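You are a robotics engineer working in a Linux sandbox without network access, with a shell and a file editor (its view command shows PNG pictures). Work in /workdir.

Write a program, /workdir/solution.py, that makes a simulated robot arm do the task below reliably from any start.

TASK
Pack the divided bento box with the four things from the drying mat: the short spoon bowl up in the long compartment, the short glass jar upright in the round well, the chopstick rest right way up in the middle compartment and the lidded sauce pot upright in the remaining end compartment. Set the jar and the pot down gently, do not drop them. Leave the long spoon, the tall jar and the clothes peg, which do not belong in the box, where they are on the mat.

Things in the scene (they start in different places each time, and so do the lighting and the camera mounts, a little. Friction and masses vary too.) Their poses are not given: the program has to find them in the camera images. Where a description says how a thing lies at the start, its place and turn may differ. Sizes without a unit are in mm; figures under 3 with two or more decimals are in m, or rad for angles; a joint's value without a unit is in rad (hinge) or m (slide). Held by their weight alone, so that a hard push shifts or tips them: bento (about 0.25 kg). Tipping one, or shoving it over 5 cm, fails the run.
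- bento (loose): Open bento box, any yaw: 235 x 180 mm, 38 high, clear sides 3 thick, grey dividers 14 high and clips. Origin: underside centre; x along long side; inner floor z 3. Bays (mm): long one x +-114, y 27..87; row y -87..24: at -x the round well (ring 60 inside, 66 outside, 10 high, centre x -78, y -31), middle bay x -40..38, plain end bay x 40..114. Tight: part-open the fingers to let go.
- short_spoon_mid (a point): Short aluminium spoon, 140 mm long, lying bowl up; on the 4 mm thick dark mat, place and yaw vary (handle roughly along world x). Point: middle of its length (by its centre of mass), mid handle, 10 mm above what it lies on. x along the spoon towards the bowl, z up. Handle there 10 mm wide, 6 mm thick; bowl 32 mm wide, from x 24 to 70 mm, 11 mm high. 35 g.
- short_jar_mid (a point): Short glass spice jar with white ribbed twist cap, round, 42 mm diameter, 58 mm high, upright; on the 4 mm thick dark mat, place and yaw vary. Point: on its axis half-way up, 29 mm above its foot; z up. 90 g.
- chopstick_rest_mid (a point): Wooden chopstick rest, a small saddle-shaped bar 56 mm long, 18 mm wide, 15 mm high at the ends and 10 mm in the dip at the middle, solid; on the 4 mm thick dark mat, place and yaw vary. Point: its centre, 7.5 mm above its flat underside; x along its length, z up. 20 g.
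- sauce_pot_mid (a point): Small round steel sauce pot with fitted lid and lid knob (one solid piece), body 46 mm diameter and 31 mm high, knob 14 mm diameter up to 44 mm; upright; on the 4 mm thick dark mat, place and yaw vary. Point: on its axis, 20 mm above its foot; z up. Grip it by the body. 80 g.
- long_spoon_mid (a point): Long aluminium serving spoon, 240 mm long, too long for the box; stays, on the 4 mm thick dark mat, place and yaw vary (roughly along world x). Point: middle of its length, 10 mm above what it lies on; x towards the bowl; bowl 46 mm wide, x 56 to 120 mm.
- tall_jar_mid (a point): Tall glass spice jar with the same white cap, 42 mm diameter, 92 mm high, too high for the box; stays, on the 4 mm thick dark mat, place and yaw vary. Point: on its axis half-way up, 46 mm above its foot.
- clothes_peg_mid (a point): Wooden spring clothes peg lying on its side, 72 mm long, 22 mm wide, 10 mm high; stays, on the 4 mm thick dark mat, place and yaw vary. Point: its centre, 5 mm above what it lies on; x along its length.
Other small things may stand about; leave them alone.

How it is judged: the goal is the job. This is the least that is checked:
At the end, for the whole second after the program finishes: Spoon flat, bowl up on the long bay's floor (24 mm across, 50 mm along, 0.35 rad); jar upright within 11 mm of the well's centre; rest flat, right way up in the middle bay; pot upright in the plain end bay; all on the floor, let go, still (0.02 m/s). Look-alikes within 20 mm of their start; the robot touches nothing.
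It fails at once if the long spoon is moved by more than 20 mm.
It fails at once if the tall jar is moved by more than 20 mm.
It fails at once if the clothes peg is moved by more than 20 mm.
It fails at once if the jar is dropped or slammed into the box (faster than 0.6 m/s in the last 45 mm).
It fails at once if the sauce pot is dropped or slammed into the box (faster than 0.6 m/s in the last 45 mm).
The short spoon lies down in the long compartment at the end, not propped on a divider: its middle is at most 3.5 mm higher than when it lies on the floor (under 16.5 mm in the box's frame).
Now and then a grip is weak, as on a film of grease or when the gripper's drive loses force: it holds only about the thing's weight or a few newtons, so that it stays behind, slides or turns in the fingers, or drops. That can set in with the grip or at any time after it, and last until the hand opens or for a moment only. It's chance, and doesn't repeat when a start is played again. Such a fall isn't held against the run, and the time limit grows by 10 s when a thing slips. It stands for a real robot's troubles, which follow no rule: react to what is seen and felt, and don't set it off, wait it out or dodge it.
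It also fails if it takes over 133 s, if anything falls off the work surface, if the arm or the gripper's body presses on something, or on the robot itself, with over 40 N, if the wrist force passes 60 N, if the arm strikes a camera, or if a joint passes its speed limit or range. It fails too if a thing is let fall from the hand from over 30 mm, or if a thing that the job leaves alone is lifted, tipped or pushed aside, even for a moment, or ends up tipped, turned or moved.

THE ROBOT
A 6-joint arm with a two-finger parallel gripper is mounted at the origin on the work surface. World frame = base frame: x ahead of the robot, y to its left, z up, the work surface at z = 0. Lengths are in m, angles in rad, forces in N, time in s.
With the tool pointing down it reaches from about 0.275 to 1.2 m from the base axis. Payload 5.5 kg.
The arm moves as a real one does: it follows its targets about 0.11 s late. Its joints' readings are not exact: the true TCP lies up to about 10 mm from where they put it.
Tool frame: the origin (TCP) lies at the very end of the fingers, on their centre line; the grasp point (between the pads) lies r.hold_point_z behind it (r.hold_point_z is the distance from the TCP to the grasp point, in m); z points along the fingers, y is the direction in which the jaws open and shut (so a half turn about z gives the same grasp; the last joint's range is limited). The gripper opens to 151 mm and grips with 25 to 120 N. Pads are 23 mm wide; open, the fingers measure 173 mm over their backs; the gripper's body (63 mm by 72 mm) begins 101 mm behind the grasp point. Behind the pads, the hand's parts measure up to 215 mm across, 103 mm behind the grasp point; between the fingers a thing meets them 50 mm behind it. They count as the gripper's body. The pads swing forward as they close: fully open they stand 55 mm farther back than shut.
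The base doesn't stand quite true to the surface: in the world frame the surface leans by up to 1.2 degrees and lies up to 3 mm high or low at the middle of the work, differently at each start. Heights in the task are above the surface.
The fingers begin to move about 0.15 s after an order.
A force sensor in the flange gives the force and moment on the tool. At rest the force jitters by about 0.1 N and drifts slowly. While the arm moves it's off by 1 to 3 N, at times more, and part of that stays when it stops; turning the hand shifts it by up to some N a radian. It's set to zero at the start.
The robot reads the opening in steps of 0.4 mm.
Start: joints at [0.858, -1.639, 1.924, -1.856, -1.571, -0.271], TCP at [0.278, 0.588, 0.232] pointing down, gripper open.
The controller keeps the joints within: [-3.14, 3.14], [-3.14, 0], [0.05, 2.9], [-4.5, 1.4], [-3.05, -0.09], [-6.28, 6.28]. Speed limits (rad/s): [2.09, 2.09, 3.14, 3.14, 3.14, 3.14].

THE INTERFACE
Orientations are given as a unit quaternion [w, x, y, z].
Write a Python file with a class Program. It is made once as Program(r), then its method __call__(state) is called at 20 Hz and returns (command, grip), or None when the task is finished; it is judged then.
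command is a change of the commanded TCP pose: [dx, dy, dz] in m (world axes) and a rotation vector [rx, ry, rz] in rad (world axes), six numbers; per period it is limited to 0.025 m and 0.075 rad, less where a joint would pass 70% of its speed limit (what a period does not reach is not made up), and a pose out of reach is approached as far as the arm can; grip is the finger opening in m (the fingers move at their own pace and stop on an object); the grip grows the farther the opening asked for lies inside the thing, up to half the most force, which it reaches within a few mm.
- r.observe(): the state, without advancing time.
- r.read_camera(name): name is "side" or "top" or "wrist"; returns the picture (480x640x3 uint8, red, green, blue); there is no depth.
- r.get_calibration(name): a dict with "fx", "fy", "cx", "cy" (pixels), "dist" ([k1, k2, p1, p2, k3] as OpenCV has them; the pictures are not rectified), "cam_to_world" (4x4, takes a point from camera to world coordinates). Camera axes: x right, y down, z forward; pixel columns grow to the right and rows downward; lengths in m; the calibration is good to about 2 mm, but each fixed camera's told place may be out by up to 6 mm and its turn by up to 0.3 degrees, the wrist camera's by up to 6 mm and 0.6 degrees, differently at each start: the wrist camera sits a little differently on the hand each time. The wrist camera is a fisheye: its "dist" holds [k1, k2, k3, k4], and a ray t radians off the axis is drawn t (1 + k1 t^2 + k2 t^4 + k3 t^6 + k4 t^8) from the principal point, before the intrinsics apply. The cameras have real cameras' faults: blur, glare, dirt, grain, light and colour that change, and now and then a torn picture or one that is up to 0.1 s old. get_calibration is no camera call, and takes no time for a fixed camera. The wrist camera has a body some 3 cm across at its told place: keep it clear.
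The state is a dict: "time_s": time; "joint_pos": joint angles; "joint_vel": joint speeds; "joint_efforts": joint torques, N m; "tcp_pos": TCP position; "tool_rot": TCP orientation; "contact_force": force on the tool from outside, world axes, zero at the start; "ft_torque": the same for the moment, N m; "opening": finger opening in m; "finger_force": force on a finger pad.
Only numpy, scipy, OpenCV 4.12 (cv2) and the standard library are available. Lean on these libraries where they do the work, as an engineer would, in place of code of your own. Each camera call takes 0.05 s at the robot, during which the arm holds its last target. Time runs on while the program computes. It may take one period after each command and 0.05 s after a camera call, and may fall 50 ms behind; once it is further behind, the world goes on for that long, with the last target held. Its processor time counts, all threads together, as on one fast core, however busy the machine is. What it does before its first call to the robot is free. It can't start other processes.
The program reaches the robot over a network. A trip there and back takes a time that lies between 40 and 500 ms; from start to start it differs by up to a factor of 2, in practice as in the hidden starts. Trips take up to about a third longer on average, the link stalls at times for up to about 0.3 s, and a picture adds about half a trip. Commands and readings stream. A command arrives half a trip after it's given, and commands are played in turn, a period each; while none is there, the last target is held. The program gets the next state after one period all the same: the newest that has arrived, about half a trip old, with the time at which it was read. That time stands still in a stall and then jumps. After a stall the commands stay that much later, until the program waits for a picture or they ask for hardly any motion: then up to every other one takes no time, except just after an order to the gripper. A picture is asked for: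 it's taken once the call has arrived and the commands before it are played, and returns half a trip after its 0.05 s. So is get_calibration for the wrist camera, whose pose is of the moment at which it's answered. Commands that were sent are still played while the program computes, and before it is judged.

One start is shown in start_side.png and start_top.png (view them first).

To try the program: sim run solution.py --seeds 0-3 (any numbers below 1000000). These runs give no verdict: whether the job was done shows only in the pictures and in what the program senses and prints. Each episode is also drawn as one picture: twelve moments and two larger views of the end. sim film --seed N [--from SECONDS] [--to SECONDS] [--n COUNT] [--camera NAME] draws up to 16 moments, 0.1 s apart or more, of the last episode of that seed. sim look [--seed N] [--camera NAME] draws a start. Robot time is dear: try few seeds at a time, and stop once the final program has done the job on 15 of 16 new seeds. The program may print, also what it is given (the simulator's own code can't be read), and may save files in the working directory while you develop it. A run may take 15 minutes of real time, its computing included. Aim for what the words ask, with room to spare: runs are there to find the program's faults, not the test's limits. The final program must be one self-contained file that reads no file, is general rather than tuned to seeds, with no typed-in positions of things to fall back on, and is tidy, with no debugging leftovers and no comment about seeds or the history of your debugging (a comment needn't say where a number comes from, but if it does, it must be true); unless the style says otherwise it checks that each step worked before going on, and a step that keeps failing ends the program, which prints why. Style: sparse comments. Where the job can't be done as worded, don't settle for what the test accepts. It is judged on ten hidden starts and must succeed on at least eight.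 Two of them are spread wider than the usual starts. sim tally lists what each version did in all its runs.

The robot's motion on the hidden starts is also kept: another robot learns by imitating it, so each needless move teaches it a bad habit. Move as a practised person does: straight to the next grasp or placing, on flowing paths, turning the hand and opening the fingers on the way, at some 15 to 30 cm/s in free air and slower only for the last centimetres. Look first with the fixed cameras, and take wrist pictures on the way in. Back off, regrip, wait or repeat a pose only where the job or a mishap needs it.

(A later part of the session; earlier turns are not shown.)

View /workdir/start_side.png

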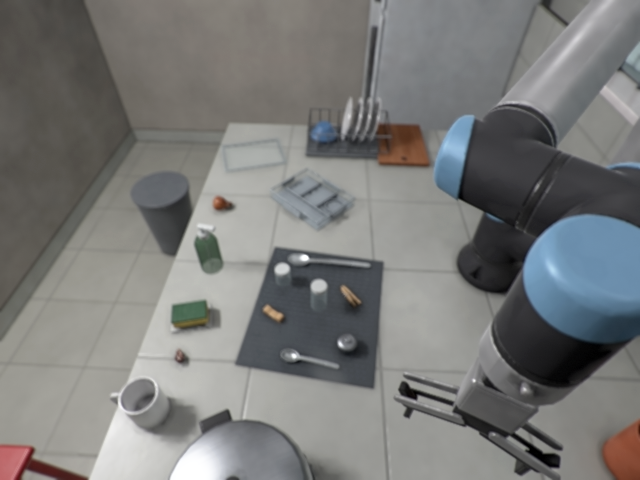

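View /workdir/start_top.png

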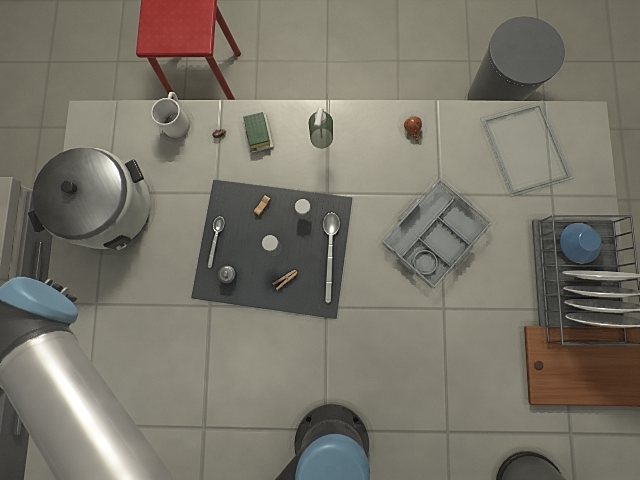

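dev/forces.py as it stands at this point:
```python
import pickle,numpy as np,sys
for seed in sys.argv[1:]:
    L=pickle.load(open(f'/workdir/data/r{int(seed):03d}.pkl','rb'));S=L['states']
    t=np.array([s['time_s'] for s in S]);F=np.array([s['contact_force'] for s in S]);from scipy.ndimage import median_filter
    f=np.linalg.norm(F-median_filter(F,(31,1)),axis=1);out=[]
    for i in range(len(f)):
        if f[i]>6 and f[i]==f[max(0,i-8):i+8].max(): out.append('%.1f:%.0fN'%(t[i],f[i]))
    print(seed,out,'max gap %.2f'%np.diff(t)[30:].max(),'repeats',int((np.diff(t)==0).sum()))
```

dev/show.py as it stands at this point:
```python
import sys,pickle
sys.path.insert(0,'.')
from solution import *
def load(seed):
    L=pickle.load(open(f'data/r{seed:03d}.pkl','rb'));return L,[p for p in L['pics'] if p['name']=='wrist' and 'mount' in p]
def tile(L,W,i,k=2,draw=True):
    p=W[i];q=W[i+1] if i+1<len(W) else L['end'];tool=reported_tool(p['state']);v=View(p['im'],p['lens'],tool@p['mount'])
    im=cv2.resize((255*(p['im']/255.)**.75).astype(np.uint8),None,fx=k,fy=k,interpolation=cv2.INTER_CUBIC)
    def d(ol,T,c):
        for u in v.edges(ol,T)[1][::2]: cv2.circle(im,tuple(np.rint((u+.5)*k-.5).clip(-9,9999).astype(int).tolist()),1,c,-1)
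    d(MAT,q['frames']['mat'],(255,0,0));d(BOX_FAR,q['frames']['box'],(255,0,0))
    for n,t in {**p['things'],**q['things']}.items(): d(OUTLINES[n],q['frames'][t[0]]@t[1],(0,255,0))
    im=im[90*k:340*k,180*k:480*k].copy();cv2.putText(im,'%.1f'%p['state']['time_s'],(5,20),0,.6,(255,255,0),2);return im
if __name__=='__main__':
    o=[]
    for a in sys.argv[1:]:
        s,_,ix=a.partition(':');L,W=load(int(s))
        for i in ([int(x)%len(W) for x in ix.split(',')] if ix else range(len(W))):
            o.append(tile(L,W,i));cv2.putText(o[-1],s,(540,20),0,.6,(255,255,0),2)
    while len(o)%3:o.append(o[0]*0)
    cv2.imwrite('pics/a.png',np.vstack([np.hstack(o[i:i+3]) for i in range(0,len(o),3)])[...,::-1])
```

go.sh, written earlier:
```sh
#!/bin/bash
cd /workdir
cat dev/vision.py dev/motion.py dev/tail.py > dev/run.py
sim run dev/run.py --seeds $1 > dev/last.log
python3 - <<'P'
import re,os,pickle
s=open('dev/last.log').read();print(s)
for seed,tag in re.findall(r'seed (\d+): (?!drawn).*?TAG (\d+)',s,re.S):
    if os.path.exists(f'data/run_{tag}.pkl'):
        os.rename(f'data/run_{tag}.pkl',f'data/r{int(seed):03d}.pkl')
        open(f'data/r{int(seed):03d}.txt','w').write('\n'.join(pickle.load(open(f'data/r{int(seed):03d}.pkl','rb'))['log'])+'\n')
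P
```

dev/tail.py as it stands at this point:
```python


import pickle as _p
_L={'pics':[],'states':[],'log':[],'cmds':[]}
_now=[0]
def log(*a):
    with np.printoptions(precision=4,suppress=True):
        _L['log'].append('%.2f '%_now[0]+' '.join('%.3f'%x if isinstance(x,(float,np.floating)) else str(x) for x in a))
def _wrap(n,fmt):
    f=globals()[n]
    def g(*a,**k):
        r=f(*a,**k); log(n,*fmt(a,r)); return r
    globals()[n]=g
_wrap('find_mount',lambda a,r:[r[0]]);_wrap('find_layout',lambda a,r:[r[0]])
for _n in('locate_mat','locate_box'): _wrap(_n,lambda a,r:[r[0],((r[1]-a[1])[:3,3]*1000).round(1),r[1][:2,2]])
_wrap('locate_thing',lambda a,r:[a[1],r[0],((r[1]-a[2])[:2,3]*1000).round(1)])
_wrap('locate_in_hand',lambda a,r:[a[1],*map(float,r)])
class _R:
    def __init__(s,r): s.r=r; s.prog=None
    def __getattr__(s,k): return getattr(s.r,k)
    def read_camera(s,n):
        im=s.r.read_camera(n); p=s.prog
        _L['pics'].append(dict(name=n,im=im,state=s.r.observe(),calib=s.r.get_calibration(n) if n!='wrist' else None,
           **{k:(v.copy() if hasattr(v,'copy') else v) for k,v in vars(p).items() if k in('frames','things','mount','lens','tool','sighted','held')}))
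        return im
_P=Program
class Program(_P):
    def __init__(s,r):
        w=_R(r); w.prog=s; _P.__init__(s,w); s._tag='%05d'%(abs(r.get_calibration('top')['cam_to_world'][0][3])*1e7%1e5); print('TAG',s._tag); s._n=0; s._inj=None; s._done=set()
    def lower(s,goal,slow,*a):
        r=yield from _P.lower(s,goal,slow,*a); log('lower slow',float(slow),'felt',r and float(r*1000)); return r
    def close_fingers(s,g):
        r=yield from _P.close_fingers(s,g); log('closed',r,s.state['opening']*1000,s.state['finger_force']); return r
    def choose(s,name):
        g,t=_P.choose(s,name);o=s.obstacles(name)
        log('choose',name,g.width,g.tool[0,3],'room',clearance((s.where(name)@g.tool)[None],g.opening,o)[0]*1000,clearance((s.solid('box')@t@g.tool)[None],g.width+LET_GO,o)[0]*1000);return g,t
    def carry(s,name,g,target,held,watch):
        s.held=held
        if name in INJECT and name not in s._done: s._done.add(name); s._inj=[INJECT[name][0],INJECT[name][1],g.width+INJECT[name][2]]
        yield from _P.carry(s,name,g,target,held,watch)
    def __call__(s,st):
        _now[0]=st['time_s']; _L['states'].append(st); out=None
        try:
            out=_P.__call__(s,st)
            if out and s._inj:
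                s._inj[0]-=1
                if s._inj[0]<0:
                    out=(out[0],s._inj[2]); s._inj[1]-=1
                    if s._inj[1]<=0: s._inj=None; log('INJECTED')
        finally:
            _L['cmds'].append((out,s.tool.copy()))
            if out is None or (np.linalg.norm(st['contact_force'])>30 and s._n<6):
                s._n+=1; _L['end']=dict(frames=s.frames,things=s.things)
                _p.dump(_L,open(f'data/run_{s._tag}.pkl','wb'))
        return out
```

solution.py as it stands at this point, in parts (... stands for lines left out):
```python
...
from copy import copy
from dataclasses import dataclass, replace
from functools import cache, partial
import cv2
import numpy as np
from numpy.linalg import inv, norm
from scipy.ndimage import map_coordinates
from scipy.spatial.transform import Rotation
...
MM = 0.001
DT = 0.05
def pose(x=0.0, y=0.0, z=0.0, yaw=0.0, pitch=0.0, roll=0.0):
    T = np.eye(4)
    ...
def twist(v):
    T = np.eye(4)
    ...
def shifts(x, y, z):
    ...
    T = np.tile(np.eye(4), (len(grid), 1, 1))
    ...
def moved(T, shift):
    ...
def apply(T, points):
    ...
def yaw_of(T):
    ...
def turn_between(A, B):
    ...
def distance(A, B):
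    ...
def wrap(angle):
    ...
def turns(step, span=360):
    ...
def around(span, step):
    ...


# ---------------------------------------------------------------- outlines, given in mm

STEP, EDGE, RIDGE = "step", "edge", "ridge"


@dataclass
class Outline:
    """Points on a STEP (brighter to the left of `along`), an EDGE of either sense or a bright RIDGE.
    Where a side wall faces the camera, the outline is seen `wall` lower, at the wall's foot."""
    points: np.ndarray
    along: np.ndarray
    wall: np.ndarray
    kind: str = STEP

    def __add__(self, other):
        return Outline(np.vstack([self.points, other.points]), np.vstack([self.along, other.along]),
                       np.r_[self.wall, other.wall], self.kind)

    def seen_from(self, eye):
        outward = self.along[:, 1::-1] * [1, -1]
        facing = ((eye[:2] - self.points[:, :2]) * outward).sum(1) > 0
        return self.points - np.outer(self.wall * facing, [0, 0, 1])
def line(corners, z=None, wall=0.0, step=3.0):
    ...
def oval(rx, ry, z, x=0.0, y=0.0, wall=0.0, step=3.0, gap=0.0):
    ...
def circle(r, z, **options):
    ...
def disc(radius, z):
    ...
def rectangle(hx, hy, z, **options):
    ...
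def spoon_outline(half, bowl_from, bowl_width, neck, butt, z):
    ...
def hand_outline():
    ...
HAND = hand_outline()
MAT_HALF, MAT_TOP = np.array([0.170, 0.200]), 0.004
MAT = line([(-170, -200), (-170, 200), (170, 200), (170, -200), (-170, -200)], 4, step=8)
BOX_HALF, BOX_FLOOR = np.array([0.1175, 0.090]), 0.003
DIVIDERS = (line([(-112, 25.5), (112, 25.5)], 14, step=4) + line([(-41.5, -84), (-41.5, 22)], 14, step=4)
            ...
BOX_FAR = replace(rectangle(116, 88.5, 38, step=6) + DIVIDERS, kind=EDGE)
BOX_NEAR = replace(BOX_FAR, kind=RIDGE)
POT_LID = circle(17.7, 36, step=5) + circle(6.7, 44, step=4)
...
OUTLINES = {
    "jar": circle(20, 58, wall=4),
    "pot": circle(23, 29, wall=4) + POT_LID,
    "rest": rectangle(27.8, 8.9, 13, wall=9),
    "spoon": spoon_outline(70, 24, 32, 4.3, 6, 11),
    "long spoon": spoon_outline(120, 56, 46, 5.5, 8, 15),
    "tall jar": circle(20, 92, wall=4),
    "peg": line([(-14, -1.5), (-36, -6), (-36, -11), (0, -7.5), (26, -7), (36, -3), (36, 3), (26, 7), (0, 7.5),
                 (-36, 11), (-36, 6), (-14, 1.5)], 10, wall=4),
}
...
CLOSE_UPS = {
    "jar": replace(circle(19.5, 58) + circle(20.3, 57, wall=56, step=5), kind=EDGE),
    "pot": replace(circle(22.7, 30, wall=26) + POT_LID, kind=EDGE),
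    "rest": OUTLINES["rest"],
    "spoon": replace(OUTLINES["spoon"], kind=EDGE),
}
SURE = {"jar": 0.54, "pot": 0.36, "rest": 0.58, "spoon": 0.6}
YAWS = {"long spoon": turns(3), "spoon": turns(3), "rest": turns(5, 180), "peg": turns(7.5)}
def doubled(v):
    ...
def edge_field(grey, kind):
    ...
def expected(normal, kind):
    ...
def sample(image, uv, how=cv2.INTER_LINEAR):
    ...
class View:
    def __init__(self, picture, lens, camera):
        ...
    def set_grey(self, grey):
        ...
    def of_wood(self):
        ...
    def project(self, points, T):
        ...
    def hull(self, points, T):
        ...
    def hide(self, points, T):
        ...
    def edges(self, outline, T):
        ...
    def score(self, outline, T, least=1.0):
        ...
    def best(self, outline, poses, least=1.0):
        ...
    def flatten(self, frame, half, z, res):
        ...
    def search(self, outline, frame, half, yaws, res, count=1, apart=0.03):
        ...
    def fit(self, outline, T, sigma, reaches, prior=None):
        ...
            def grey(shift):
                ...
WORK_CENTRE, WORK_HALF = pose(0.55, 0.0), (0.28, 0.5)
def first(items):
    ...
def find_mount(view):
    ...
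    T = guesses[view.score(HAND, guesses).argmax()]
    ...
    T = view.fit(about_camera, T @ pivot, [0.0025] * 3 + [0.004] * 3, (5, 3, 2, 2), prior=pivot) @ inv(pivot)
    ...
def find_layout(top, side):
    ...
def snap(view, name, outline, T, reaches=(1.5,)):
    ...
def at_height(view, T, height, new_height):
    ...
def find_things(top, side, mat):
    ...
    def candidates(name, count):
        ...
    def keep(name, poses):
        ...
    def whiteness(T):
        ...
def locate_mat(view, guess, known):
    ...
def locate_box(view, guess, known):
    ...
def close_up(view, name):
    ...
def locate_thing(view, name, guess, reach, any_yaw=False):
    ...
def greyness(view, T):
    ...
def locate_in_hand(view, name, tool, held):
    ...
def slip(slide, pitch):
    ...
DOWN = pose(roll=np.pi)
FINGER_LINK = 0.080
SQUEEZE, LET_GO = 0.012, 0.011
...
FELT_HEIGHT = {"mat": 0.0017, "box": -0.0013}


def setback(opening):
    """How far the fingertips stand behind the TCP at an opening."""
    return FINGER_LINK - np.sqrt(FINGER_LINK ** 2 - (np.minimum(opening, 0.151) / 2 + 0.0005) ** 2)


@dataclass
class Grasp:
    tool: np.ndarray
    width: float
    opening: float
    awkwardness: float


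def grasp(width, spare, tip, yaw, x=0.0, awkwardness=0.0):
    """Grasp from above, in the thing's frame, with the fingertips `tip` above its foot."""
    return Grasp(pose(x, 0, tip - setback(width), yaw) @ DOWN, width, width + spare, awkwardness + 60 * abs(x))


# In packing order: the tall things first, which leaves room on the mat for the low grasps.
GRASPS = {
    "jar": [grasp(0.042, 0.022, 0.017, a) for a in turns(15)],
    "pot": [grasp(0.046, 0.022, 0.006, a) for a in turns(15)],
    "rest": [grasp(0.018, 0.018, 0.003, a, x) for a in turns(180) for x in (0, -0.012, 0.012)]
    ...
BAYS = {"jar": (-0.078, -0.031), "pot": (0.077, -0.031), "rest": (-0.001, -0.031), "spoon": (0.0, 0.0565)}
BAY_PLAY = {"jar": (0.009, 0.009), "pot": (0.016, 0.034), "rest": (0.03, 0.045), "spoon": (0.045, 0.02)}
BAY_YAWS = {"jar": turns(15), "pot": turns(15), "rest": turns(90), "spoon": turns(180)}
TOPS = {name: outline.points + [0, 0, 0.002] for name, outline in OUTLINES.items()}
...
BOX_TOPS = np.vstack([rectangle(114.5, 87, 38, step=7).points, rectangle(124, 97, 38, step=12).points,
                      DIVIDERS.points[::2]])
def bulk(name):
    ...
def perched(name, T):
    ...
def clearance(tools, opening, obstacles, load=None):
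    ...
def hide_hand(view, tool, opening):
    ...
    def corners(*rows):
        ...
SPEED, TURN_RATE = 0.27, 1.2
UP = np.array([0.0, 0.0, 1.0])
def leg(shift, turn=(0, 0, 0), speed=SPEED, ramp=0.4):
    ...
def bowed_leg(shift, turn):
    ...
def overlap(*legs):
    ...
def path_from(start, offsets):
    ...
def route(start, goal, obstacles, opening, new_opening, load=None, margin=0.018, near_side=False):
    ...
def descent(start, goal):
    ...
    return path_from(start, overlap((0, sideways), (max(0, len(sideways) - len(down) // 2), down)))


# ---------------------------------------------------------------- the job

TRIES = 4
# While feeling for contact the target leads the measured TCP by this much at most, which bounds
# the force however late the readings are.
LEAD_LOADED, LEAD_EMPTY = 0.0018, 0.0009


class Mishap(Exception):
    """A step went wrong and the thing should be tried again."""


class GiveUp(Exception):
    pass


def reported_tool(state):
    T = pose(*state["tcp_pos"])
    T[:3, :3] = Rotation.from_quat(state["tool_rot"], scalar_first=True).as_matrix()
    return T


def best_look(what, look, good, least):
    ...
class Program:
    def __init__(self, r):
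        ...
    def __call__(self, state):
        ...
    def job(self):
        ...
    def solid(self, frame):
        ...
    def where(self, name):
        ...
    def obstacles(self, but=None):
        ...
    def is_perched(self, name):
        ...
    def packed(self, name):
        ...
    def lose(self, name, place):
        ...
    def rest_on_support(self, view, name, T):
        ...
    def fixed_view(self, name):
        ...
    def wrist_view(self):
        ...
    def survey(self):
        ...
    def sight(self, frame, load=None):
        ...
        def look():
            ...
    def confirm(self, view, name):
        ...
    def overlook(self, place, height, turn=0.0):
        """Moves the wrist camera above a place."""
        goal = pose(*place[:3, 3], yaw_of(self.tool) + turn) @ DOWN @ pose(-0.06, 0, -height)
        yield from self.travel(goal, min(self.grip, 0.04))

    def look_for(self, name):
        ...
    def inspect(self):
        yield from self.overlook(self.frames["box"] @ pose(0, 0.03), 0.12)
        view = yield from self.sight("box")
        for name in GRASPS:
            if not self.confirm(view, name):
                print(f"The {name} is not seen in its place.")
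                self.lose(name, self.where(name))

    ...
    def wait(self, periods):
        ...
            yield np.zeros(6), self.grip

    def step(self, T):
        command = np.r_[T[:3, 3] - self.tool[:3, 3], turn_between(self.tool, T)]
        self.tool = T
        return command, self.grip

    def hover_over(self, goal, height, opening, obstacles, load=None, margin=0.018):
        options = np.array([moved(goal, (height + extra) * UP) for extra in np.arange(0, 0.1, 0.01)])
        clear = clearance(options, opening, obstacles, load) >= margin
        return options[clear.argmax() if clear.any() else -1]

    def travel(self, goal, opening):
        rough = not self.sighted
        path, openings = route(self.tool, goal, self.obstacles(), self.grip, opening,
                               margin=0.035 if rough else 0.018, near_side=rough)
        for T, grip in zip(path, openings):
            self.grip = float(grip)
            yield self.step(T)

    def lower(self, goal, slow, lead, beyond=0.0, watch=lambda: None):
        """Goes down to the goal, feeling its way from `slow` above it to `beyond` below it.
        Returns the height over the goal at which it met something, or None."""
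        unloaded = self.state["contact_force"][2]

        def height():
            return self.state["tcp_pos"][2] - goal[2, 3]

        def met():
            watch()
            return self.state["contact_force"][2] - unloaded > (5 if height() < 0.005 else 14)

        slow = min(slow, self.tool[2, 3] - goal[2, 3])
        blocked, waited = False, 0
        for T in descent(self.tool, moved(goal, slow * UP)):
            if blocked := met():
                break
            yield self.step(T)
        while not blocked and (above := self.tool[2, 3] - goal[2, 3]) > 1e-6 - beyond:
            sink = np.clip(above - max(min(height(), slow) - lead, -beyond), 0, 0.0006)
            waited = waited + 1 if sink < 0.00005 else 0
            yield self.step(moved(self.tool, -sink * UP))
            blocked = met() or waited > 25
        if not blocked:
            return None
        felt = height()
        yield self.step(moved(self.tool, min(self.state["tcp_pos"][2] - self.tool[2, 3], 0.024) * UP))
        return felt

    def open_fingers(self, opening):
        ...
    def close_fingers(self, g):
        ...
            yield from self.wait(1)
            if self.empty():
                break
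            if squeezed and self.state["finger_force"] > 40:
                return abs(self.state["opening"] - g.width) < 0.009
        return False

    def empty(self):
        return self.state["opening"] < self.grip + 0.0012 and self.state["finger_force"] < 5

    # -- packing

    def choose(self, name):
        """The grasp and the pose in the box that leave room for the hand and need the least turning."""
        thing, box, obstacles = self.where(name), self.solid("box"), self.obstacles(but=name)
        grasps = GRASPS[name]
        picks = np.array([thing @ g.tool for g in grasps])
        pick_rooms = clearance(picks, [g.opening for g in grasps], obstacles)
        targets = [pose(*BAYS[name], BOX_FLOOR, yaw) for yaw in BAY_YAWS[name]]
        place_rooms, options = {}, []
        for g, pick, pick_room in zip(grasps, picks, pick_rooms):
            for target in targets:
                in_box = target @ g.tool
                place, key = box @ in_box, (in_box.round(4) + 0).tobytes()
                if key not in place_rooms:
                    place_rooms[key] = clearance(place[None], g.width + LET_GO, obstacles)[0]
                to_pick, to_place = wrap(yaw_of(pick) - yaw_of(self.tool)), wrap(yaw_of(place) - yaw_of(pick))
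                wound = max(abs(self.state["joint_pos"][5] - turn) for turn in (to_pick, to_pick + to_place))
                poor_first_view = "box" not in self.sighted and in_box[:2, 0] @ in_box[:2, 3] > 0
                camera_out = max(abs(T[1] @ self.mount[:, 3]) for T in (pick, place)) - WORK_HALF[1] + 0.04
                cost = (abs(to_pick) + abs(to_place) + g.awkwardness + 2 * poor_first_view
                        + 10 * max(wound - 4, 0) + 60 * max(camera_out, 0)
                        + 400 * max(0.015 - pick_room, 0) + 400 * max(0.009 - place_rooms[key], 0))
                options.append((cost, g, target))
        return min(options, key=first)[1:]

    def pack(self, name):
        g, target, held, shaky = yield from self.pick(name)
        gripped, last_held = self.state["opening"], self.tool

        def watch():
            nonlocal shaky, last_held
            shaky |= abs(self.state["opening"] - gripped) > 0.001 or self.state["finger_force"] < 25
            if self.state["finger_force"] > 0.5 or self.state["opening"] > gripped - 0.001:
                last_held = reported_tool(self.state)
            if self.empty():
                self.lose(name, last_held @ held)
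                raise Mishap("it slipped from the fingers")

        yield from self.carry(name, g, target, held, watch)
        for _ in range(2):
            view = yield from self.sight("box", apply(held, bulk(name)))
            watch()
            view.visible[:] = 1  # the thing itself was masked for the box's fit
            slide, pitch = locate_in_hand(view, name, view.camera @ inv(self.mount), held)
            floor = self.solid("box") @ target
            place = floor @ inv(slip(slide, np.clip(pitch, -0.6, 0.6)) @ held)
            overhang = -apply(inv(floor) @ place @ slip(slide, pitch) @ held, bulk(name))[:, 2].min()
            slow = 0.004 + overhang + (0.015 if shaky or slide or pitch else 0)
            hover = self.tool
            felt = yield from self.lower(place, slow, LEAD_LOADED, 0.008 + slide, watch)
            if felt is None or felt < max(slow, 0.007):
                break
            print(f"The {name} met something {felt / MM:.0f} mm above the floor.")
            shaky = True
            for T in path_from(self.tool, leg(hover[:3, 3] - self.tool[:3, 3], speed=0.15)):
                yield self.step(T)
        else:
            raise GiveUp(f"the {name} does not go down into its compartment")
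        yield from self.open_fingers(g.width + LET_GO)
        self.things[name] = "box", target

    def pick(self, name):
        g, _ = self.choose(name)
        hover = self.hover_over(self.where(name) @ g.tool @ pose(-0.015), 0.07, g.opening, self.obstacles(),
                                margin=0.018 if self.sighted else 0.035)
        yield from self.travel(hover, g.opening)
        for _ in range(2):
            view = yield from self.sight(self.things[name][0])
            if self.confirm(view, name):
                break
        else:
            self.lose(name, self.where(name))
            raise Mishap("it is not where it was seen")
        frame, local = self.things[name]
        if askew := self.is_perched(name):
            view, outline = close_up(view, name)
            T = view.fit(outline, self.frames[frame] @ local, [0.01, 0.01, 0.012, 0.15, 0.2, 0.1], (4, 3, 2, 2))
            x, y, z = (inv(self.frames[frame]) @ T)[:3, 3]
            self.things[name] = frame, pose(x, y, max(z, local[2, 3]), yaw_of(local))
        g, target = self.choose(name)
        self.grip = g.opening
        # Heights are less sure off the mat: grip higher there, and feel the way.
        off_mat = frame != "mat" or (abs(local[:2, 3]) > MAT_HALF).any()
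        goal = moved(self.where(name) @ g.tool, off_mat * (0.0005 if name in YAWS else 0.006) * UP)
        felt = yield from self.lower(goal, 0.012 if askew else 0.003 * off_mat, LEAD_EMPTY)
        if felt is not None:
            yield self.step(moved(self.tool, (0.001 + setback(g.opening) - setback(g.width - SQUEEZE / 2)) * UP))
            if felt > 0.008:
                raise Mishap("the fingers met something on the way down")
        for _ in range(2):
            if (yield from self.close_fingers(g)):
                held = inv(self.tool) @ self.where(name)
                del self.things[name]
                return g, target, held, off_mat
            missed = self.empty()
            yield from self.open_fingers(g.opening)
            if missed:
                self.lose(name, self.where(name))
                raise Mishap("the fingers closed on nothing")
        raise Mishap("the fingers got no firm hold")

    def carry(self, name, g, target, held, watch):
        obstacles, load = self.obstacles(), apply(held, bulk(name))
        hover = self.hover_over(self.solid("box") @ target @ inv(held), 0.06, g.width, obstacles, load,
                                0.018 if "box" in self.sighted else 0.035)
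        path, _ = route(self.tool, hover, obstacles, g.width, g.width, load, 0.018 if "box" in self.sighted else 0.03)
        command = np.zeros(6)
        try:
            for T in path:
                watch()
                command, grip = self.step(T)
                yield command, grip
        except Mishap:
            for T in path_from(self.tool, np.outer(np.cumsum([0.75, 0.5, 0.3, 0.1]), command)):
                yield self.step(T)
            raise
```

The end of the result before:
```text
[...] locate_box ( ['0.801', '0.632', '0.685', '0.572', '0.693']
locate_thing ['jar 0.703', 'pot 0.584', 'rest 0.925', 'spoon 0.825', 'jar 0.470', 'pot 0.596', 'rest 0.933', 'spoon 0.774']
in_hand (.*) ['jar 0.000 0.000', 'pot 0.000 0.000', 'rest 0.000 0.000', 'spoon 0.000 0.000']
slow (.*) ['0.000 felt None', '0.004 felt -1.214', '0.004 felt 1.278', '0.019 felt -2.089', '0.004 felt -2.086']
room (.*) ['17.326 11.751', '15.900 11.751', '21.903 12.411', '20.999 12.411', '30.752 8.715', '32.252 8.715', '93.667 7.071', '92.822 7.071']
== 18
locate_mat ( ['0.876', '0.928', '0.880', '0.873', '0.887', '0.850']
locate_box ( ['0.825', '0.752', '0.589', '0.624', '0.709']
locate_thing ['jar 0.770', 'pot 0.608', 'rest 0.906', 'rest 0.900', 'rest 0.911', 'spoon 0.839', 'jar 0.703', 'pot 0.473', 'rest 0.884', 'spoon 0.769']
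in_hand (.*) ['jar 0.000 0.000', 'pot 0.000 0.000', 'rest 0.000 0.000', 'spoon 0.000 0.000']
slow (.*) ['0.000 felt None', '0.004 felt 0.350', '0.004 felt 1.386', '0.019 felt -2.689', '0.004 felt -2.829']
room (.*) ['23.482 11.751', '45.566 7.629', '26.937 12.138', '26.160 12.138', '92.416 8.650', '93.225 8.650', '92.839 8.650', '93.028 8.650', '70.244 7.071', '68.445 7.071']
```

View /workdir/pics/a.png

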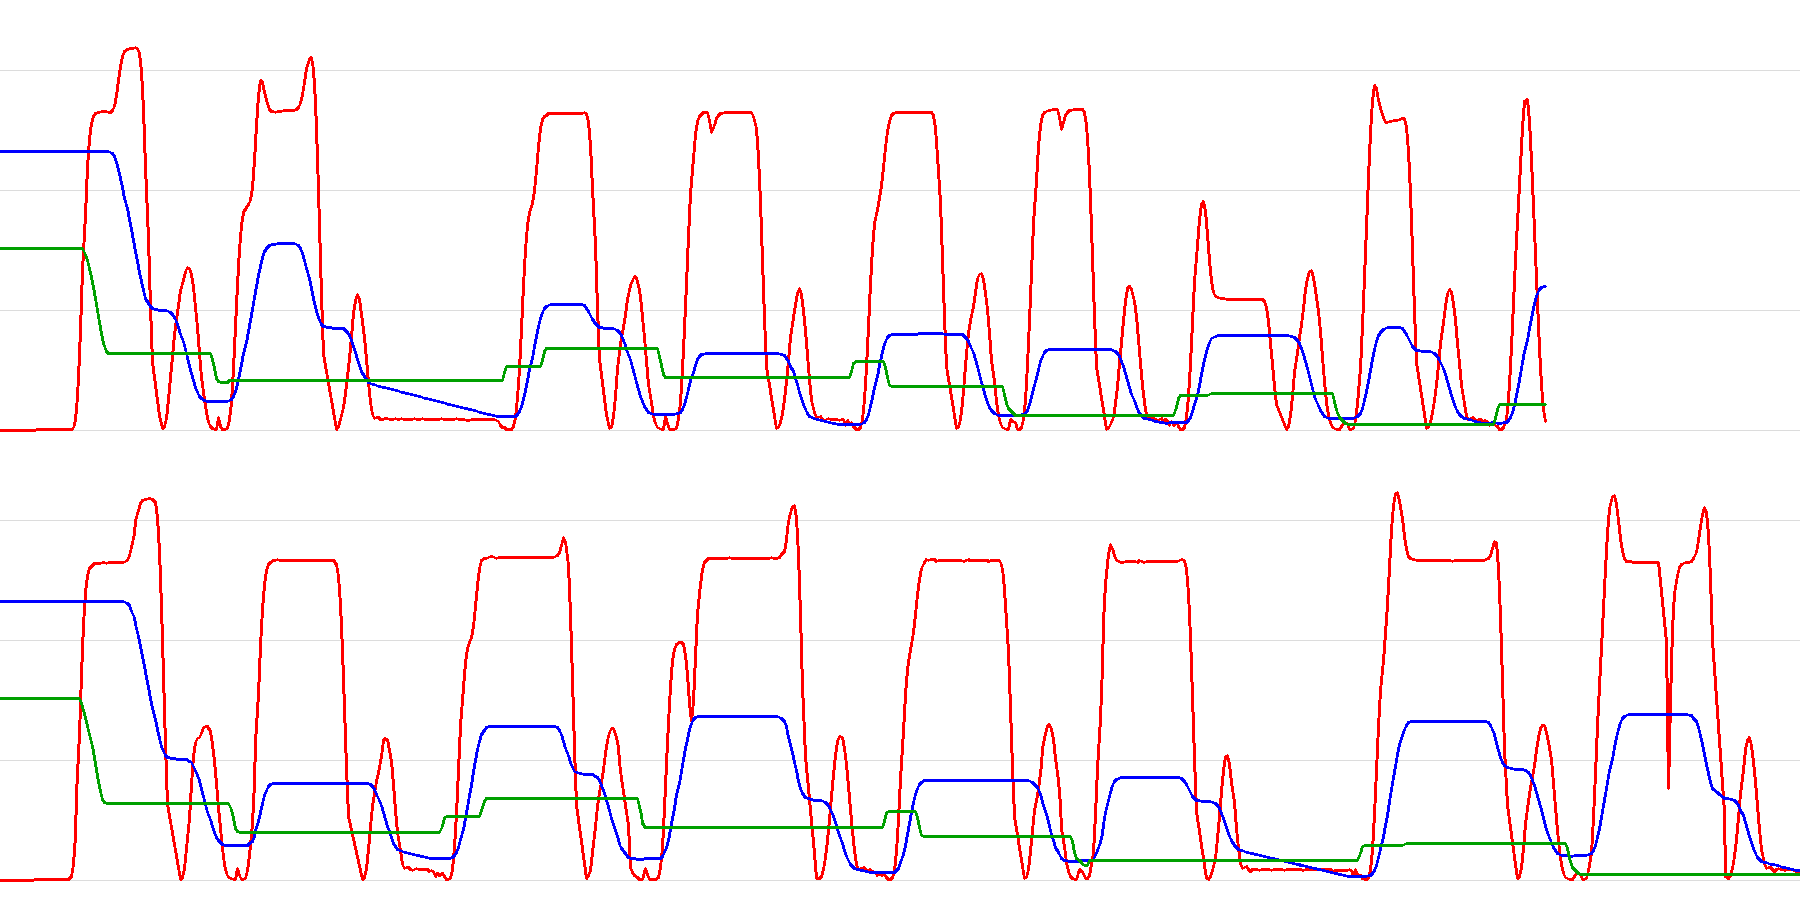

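```bash
cd /workdir; python3 - <<'E'
import pickle,numpy as np,re
for seed,k in ((15,0),(16,2),(17,2),(18,2),(18,3)):
    L=pickle.load(open(f'/workdir/data/r0{seed}.pkl','rb'));t0=float([l for l in L['log'] if 'closed' in l][k].split()[0])
    out=[];last=None
    for s in L['states']:
        if t0-.15<s['time_s']<t0+7:
            v=(round(s['opening']*1e3,1),round(s['finger_force']/3)*3)
            if v!=last: out.append('%.2f z%.0f %s/%s'%(s['time_s'],s['tcp_pos'][2]*1e3,*v));last=v
    print(seed,t0,' | '.join(out[:22]))
E
python3 dev/forces.py 15 16 17 18; head -12 data/r018.txt; python3 dev/show.py 15:1,-1 16:5,-1 17:5,-1 18:5,7,-1
```

View /workdir/pics/a.png

```text
15 5.26 5.16 z24 43.0/0 | 5.21 z24 40.6/45 | 5.26 z24 39.9/60 | 5.46 z24 41.4/18 | 5.51 z25 41.4/15 | 5.56 z28 41.4/12 | 12.02 z11 48.0/0 | 12.07 z11 52.6/0 | 12.12 z11 53.0/0
16 25.33 25.18 z17 17.8/3 | 25.23 z17 15.9/24 | 25.28 z17 14.3/45 | 25.33 z17 12.4/60 | 25.38 z17 12.4/63 | 25.43 z17 15.5/36 | 25.48 z17 17.8/6 | 25.53 z17 17.8/3 | 25.68 z25 17.4/0 | 25.73 z32 7.7/0 | 25.78 z39 6.2/0 | 27.43 z126 11.2/0 | 27.48 z122 19.0/0 | 27.52 z117 27.1/0 | 27.57 z110 34.8/0 | 27.62 z103 36.0/0 | 29.26 z16 29.8/0 | 29.31 z16 21.7/0 | 29.36 z16 17.8/3 | 29.41 z17 15.9/27 | 29.46 z17 14.3/45 | 29.51 z17 12.8/60
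17 25.78 25.64 z15 17.8/3 | 25.69 z16 15.9/24 | 25.74 z16 14.3/45 | 25.78 z16 12.8/60 | 25.84 z16 12.4/60 | 25.89 z16 12.4/63 | 25.94 z16 16.6/18 | 26.14 z25 16.3/24 | 32.03 z4 16.3/27 | 32.08 z3 16.3/30 | 32.13 z3 16.3/33 | 32.23 z3 16.6/24 | 32.27 z3 16.6/21 | 32.38 z3 21.7/0 | 32.43 z3 28.3/0 | 32.48 z3 29.0/0
18 26.02 25.92 z12 15.5/33 | 25.97 z12 13.5/51 | 26.02 z12 12.4/60 | 26.07 z12 12.0/63 | 26.17 z12 17.0/12 | 26.22 z12 17.8/3 | 26.27 z14 17.8/0 | 26.37 z22 16.3/0 | 26.42 z28 6.6/0 | 26.47 z36 6.2/0 | 28.09 z123 6.6/0 | 28.14 z120 13.5/0 | 28.19 z115 21.7/0 | 28.24 z109 29.8/0 | 28.29 z102 35.6/0 | 28.34 z96 36.0/0 | 29.91 z11 35.6/0 | 29.96 z11 28.3/0 | 30.01 z11 20.5/0 | 30.06 z11 17.0/12 | 30.11 z11 15.5/33 | 30.16 z11 13.5/51
18 30.21 30.11 z11 15.5/33 | 30.16 z11 13.5/51 | 30.21 z12 12.8/63 | 30.26 z12 12.4/63 | 30.36 z11 17.0/12 | 30.41 z12 17.8/3 | 36.42 z12 18.2/6 | 36.52 z12 14.7/66 | 36.58 z13 13.2/63 | 36.67 z13 13.9/54 | 36.73 z12 20.9/0 | 36.77 z12 28.3/0 | 36.83 z12 29.0/0
15 ['5.3:9N', '16.0:9N', '20.1:23N', '24.2:17N', '27.8:24N', '32.1:11N', '35.4:19N'] max gap 0.26 repeats 0
16 ['6.6:8N', '11.3:18N', '16.4:10N', '20.8:15N', '25.3:12N', '29.6:13N', '34.1:20N', '37.9:11N', '41.8:17N'] max gap 0.38 repeats 3
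17 ['5.7:7N', '10.3:26N', '15.5:9N', '20.9:17N', '25.8:18N', '32.2:14N', '37.7:8N', '42.9:17N'] max gap 0.27 repeats 4
18 ['7.8:17N', '12.9:12N', '17.6:21N', '21.3:16N', '26.0:23N', '30.2:24N', '36.5:64N', '44.1:14N', '49.1:13N'] max gap 0.37 repeats 5
0.00 find_mount 0.798
0.00 find_layout 0.672
0.00 choose jar 0.042 0.000 room 23.482 11.751
5.63 locate_mat 0.876 [ 6.7 -6.5 10.5] [-0.0343  0.0025]
5.63 locate_thing jar 0.770 [0.8 0.9]
5.63 locate_thing jar 0.770 [0.8 0.9]
5.63 choose jar 0.042 0.000 room 45.566 7.629
7.45 lower slow 0.000 felt None
7.90 closed True 39.861 60.429
11.15 locate_box 0.825 [ 6.  16.8  5.3] [-0.0347 -0.0018]
11.15 locate_in_hand jar 0.000 0.000
12.87 lower slow 0.004 felt 0.350
```

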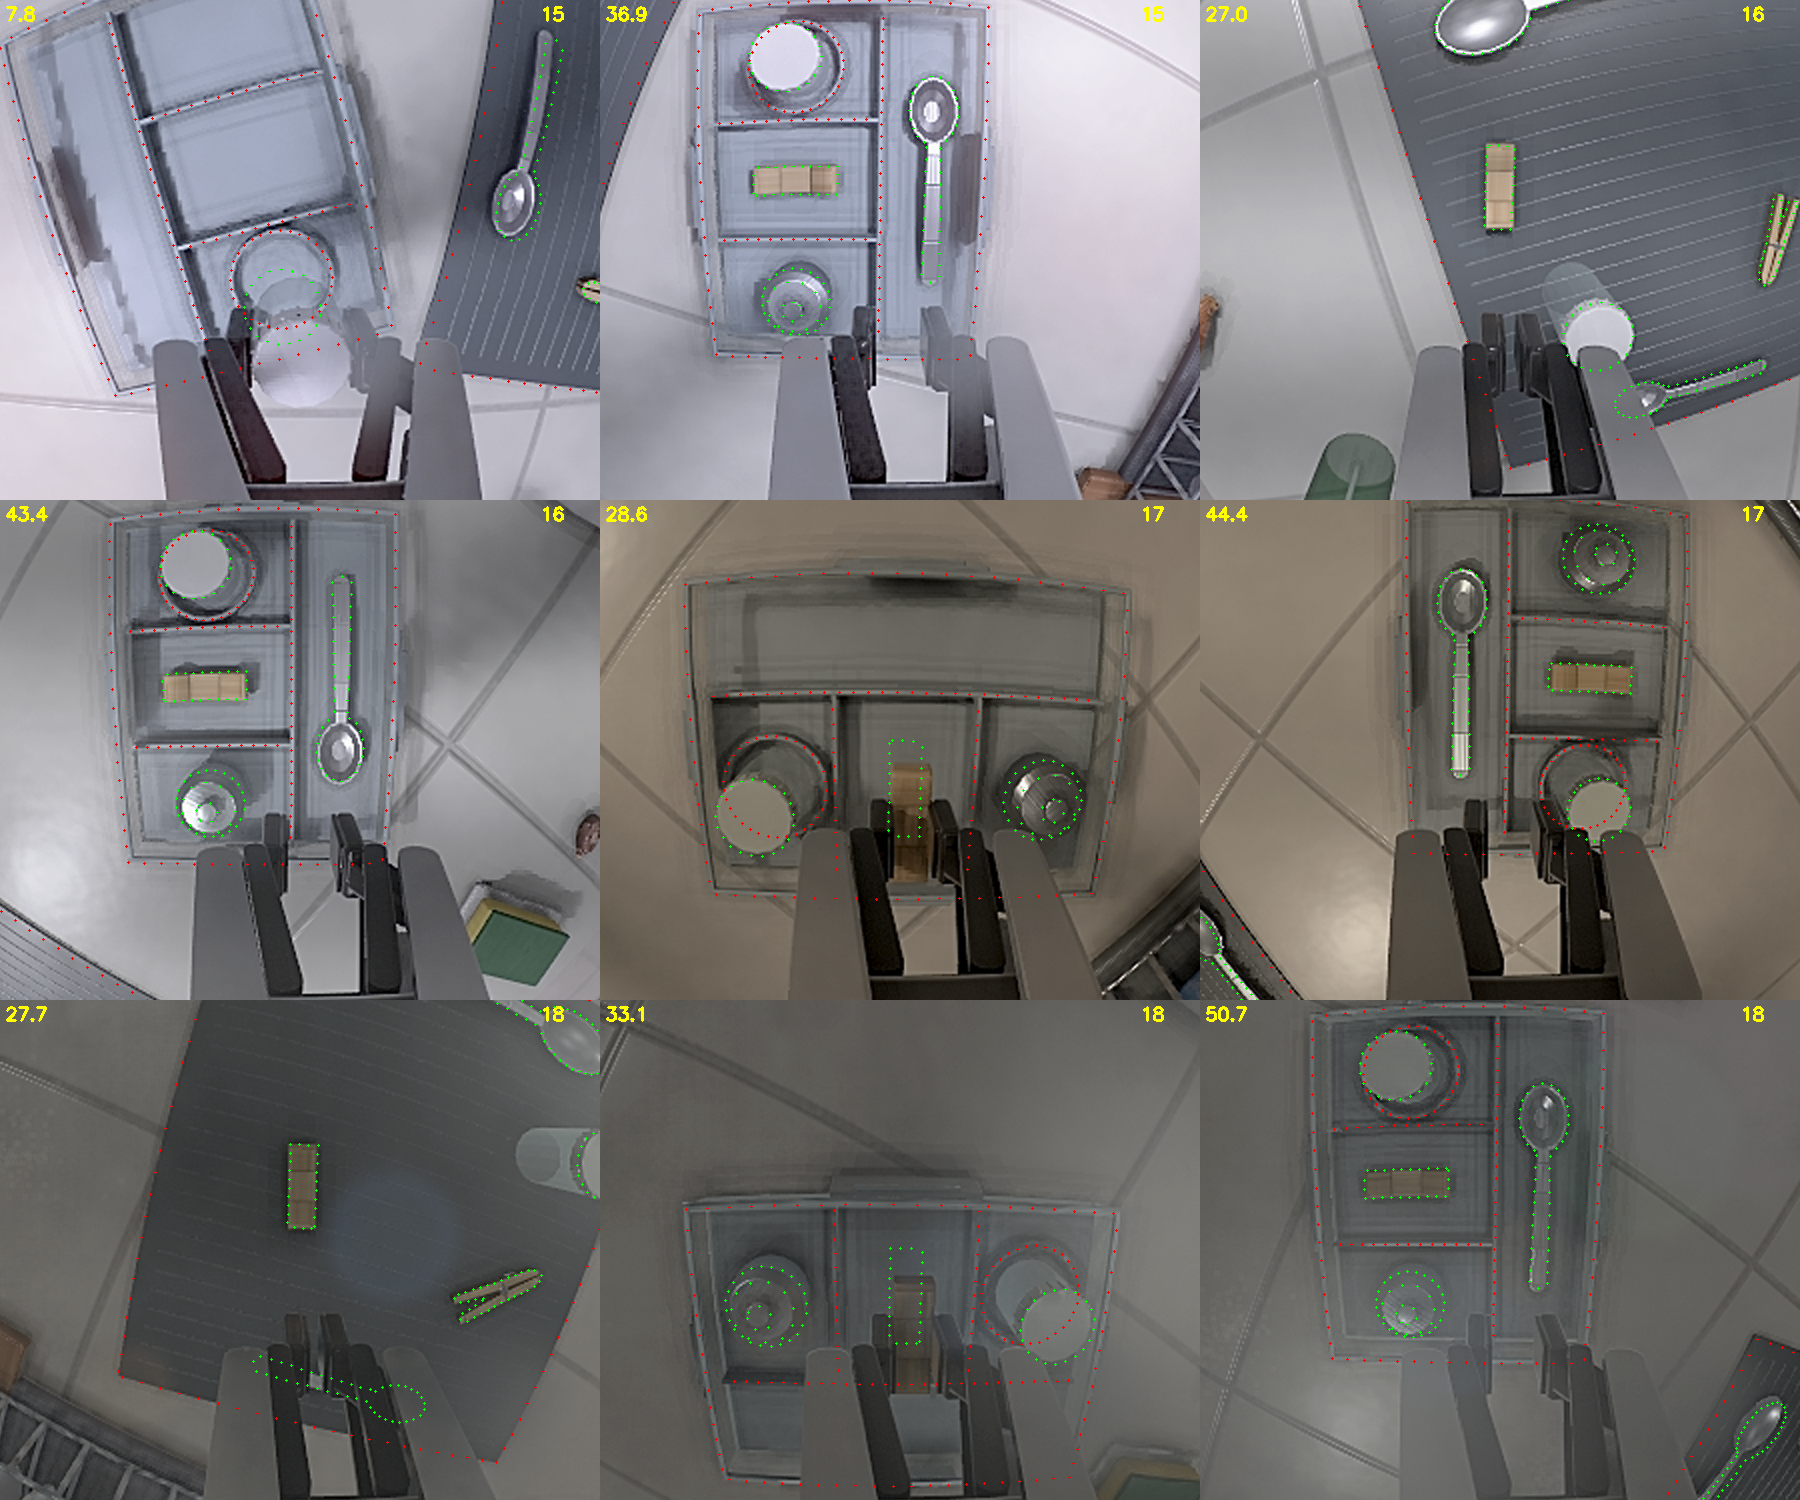

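```bash
cd /workdir; python3 - <<'E'
s=open('solution.py').read()
def rep(a,b,n=1):
    global s
    assert s.count(a)==n,(a,s.count(a)); s=s.replace(a,b)
a=s.index("    def pack(self, name):")
s=s[:a]+'''    def pack(self, name):
        g, target, off_mat = yield from self.reach_for(name)
        for may_regrip in (True, True, False):
            yield from self.take_hold(name, g)
            hold = Hold(name, g, inv(self.tool) @ self.where(name), self.state["opening"], self.tool, off_mat)
            if (yield from self.carry(hold, target, may_regrip)):
                break
            print(f"The grip on the {name} is weak; gripping again.")
        yield from self.set_down(hold, target)
        yield from self.open_fingers(g.width + LET_GO)
        self.things[name] = "box", target

    def reach_for(self, name):
        """Brings the open fingers round the thing."""
        g, _ = self.choose(name)
        hover = self.hover_over(self.where(name) @ g.tool @ pose(-0.015), 0.07, g.opening, self.obstacles(),
                                margin=0.018 if self.sighted else 0.035)
        yield from self.travel(hover, g.opening)
        for _ in range(2):
            view = yield from self.sight(self.things[name][0])
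            if self.confirm(view, name):
                break
        else:
            self.lose(name, self.where(name))
            raise Mishap("it is not where it was seen")
        frame, local = self.things[name]
        if askew := self.is_perched(name):
            view, outline = close_up(view, name)
            T = view.fit(outline, self.frames[frame] @ local, [0.01, 0.01, 0.012, 0.15, 0.2, 0.1], (4, 3, 2, 2))
            x, y, z = (inv(self.frames[frame]) @ T)[:3, 3]
            self.things[name] = frame, pose(x, y, max(z, local[2, 3]), yaw_of(local))
        g, target = self.choose(name, reluctance=5)
        self.grip = g.opening
        # Heights are less sure off the mat: grip higher there, and feel the way.
        off_mat = frame != "mat" or bool((abs(local[:2, 3]) > MAT_HALF).any())
        goal = moved(self.where(name) @ g.tool, off_mat * (0.0005 if name in YAWS else 0.006) * UP)
        felt = yield from self.lower(goal, 0.012 if askew else 0.003 * off_mat)
        if felt is not None:
            yield self.step(moved(self.tool, (MM + setback(g.opening) - setback(g.width - SQUEEZE / 2)) * UP))
            if felt > 0.008:
                raise Mishap("the fingers met something on the way down")
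        return g, target, off_mat

    def take_hold(self, name, g):
        for _ in range(2):
            if (yield from self.close_fingers(g)):
                return
            missed = self.empty()
            yield from self.open_fingers(g.opening)
            if missed:
                self.lose(name, self.where(name))
                raise Mishap("the fingers closed on nothing")
        raise Mishap("the fingers got no firm hold")

    def check(self, hold):
        opening = self.state["opening"]
        hold.unsure |= self.weak() or abs(opening - hold.opening) > MM
        if self.state["finger_force"] > 0.5 or opening > hold.opening - MM:
            hold.last_felt = reported_tool(self.state)
        if self.empty():
            self.lose(hold.name, hold.last_felt @ hold.pose)
            raise Mishap("it slipped from the fingers")

    def carry(self, hold, target, may_regrip):
        """Brings the thing over its place; False if the grip failed at once and was let go."""
        start, width = self.tool, hold.grasp.width
        obstacles, load = self.obstacles(but=hold.name), apply(hold.pose, bulk(hold.name))
        margin = 0.018 if "box" in self.sighted else 0.03
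        hover = self.hover_over(self.solid("box") @ target @ inv(hold.pose), 0.06, width, obstacles, load, margin)
        path, _ = route(start, hover, obstacles, width, width, load, margin)
        command = np.zeros(6)
        try:
            for T in path:
                self.check(hold)
                if may_regrip and self.weak() and norm(self.tool[:3, 3] - start[:3, 3]) < 0.011:
                    self.grip = hold.grasp.opening
                    yield self.step(start)
                    yield from self.open_fingers(self.grip)
                    return False
                command, grip = self.step(T)
                yield command, grip
        except Mishap:
            yield from self.follow(np.outer(np.cumsum([0.75, 0.5, 0.3, 0.1]), command))
            raise
        return True

    def set_down(self, hold, target):
        points = bulk(hold.name)
        for _ in range(2):
            view = yield from self.sight("box", apply(hold.pose, points))
            self.check(hold)
            view.visible[:] = 1  # the thing itself was masked for the box's fit
            slide, pitch = locate_in_hand(view, hold.name, view.camera @ inv(self.mount), hold.pose)
            floor, hover = self.solid("box") @ target, self.tool
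            place = floor @ inv(slip(slide, np.clip(pitch, -0.6, 0.6)) @ hold.pose)
            in_floor = inv(floor) @ place
            overhang = -apply(in_floor @ slip(slide, pitch) @ hold.pose, points)[:, 2].min()
            tips = in_floor[2, 3] + setback(hold.grasp.width)
            slow = 0.004 + overhang + (0.012 if hold.unsure or slide or pitch else 0)
            # A weak grip lets the thing slide up unfelt, so it goes only just past the floor.
            beyond = slide + (0.002 if self.weak() else 0.008)
            felt = yield from self.lower(place, slow, beyond, 0.0025 - tips, partial(self.check, hold))
            if felt is None or felt < max(slow, 0.007):
                return
            print(f"The {hold.name} met something {felt / MM:.0f} mm above the floor.")
            hold.unsure = True
            yield from self.follow(leg(hover[:3, 3] - self.tool[:3, 3], speed=0.15))
        raise GiveUp(f"the {hold.name} does not go down into its compartment")
'''
rep("def reported_tool(",'''@dataclass
class Hold:
    name: str
    grasp: Grasp
    pose: np.ndarray  # of the thing, in the tool frame
    opening: float
    last_felt: np.ndarray  # the tool's pose when the thing was last felt
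    unsure: bool


def reported_tool(''')
rep("    def hover_over(",'''    def follow(self, offsets):
        for T in path_from(self.tool, offsets):
            yield self.step(T)

    def hover_over(''')
rep('''slow, lead, beyond=0.0, watch=lambda: None):
        """Goes down to the goal, feeling its way from `slow` above it to `beyond` below it.
        Returns the height over the goal at which it met something, or None."""''','''slow, beyond=0.0, bare=np.inf, watch=lambda: None):
        """Goes down to the goal, feeling its way from `slow` above it to `beyond` below it; under the
        height `bare` the fingertips themselves may touch. Returns the height of a contact, or None."""''')
rep('''            sink = np.clip(above - max(min(height(), slow) - lead, -beyond), 0, 0.0006)
''','''            reached = min(height(), slow)
            lowest = max(reached - LEAD_LOADED, min(reached - LEAD_BARE, bare), -beyond)
            sink = np.clip(above - lowest, 0, 0.0006)
''')
rep("LEAD_LOADED, LEAD_EMPTY","LEAD_LOADED, LEAD_BARE")
rep("# the force however late the readings are.","# the force however late the readings are. Bare fingertips are stiffer than a held thing.")
rep("    def empty(self):",'''    def weak(self):
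        return self.state["finger_force"] < 25

    def empty(self):''')
rep("def choose(self, name):","def choose(self, name, reluctance=1):")
rep("cost = (abs(to_pick) +","cost = (reluctance * abs(to_pick) +")
rep("pose(-0.06, 0, -height)","pose(-0.09, 0, -height)")
rep("@ pose(0, 0.03), 0.12)","@ pose(0, 0.03), 0.13)")
open('solution.py','w').write(s)
t=open('dev/tail.py').read()
t=t.replace("def choose(s,name):\n        g,t=_P.choose(s,name)","def choose(s,name,**k):\n        g,t=_P.choose(s,name,**k)")
t=t.replace("def carry(s,name,g,target,held,watch):\n        s.held=held","def carry(s,hold,target,m):\n        s.held=hold.pose;name=hold.name;g=hold.grasp").replace("yield from _P.carry(s,name,g,target,held,watch)","return (yield from _P.carry(s,hold,target,m))")
open('dev/tail.py','w').write(t)
E
dev/go.sh 8 "dict(jar=(-1,7,-.0005),rest=(-1,7,-.0005),pot=(56,6,.004))"; dev/go.sh 19 "dict(pot=(-1,7,-.0005),spoon=(-1,7,-.0005),rest=(26,6,.004))"; grep -hvE "locate_mat|locate_box" data/r008.txt data/r019.txt | uniq;  python3 dev/forces.py 8 19
```

```text
seed 8: stopped at 19.88 s: the force at the wrist passed 60 N (19.88 s, 1.23 s of it while the program computed)
  peaks (forces smoothed over 0.04 s; joint_speed as a share of its limit): {'wrist_N': 78.66, 'joint_speed': 0.33}
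  printed:
    TAG 72798
seed 8 drawn, picture: /workdir/pics/film_42_8.png
1 run

seed 19: ran (52.26 s, 1.65 s of it while the program computed)
  peaks (forces smoothed over 0.04 s; joint_speed as a share of its limit): {'wrist_N': 20.24, 'joint_speed': 0.52}
  printed:
    TAG 78542
    The rest: it slipped from the fingers.
    The grip on the rest is weak; gripping again.
    All four things are seen in their places.
seed 19 drawn, picture: /workdir/pics/film_43_19.png
1 run

0.00 find_mount 0.857
0.00 find_layout 0.673
0.00 choose jar 0.042 0.000 room 44.753 11.751
4.88 locate_thing jar 0.798 [0.2 0. ]
4.88 choose jar 0.042 0.000 room 44.746 11.751
6.16 lower slow 0.000 felt None
6.66 closed True 39.861 59.959
9.06 locate_in_hand jar 0.000 0.000
10.97 lower slow 0.004 felt -0.382
11.28 choose pot 0.046 0.000 room 29.768 12.138
14.07 locate_thing pot 0.540 [0.2 0.9]
14.07 choose pot 0.046 0.000 room 29.666 12.138
15.28 lower slow 0.000 felt None
15.78 closed True 43.344 61.039
16.08 INJECTED
18.23 locate_in_hand pot 0.000 0.000
20.78 lower slow 0.016 felt 4.998
21.08 choose rest 0.018 0.000 room 25.012 22.566
23.68 locate_thing rest 0.937 [-1.6  1.5]
23.68 choose rest 0.018 0.000 room 24.891 22.566
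24.89 lower slow 0.000 felt None
25.39 closed True 12.771 60.496
26.94 INJECTED
28.59 locate_thing rest 0.917 [  9.3 -43.8]
28.59 choose rest 0.018 0.000 room 9.275 22.566
29.65 locate_thing rest 0.929 [-0.4 -0.9]
29.65 choose rest 0.018 0.000 room 10.165 22.566
31.50 lower slow 0.003 felt None
32.05 closed True 11.610 62.096
33.05 closed True 11.610 62.099
34.50 locate_in_hand rest 0.000 0.000
37.46 lower slow 0.016 felt 2.263
37.81 choose spoon 0.010 0.000 room 67.445 7.071
40.97 locate_thing spoon 0.868 [0. 0.]
40.97 choose spoon 0.010 0.000 room 67.445 7.071
42.12 lower slow 0.000 felt None
42.67 closed True 4.257 57.375
42.97 INJECTED
45.62 locate_in_hand spoon 0.000 0.000
49.08 lower slow 0.016 felt -1.108
50.62 locate_thing jar 0.737 [-0.7  0.1]
50.62 locate_thing pot 0.534 [0.2 1.5]
50.62 locate_thing rest 0.937 [1.2 1.7]
50.62 locate_thing spoon 0.775 [3.2 0.8]
grep: data/r008.txt: No such file or directory
Traceback (most recent call last):
  File "/workdir/dev/forces.py", line 3, in <module>
    L=pickle.load(open(f'/workdir/data/r{int(seed):03d}.pkl','rb'));S=L['states']
                  ~~~~^^^^^^^^^^^^^^^^^^^^^^^^^^^^^^^^^^^^^^^^^^^^
FileNotFoundError: [Errno 2] No such file or directory: '/workdir/data/r008.pkl'
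```

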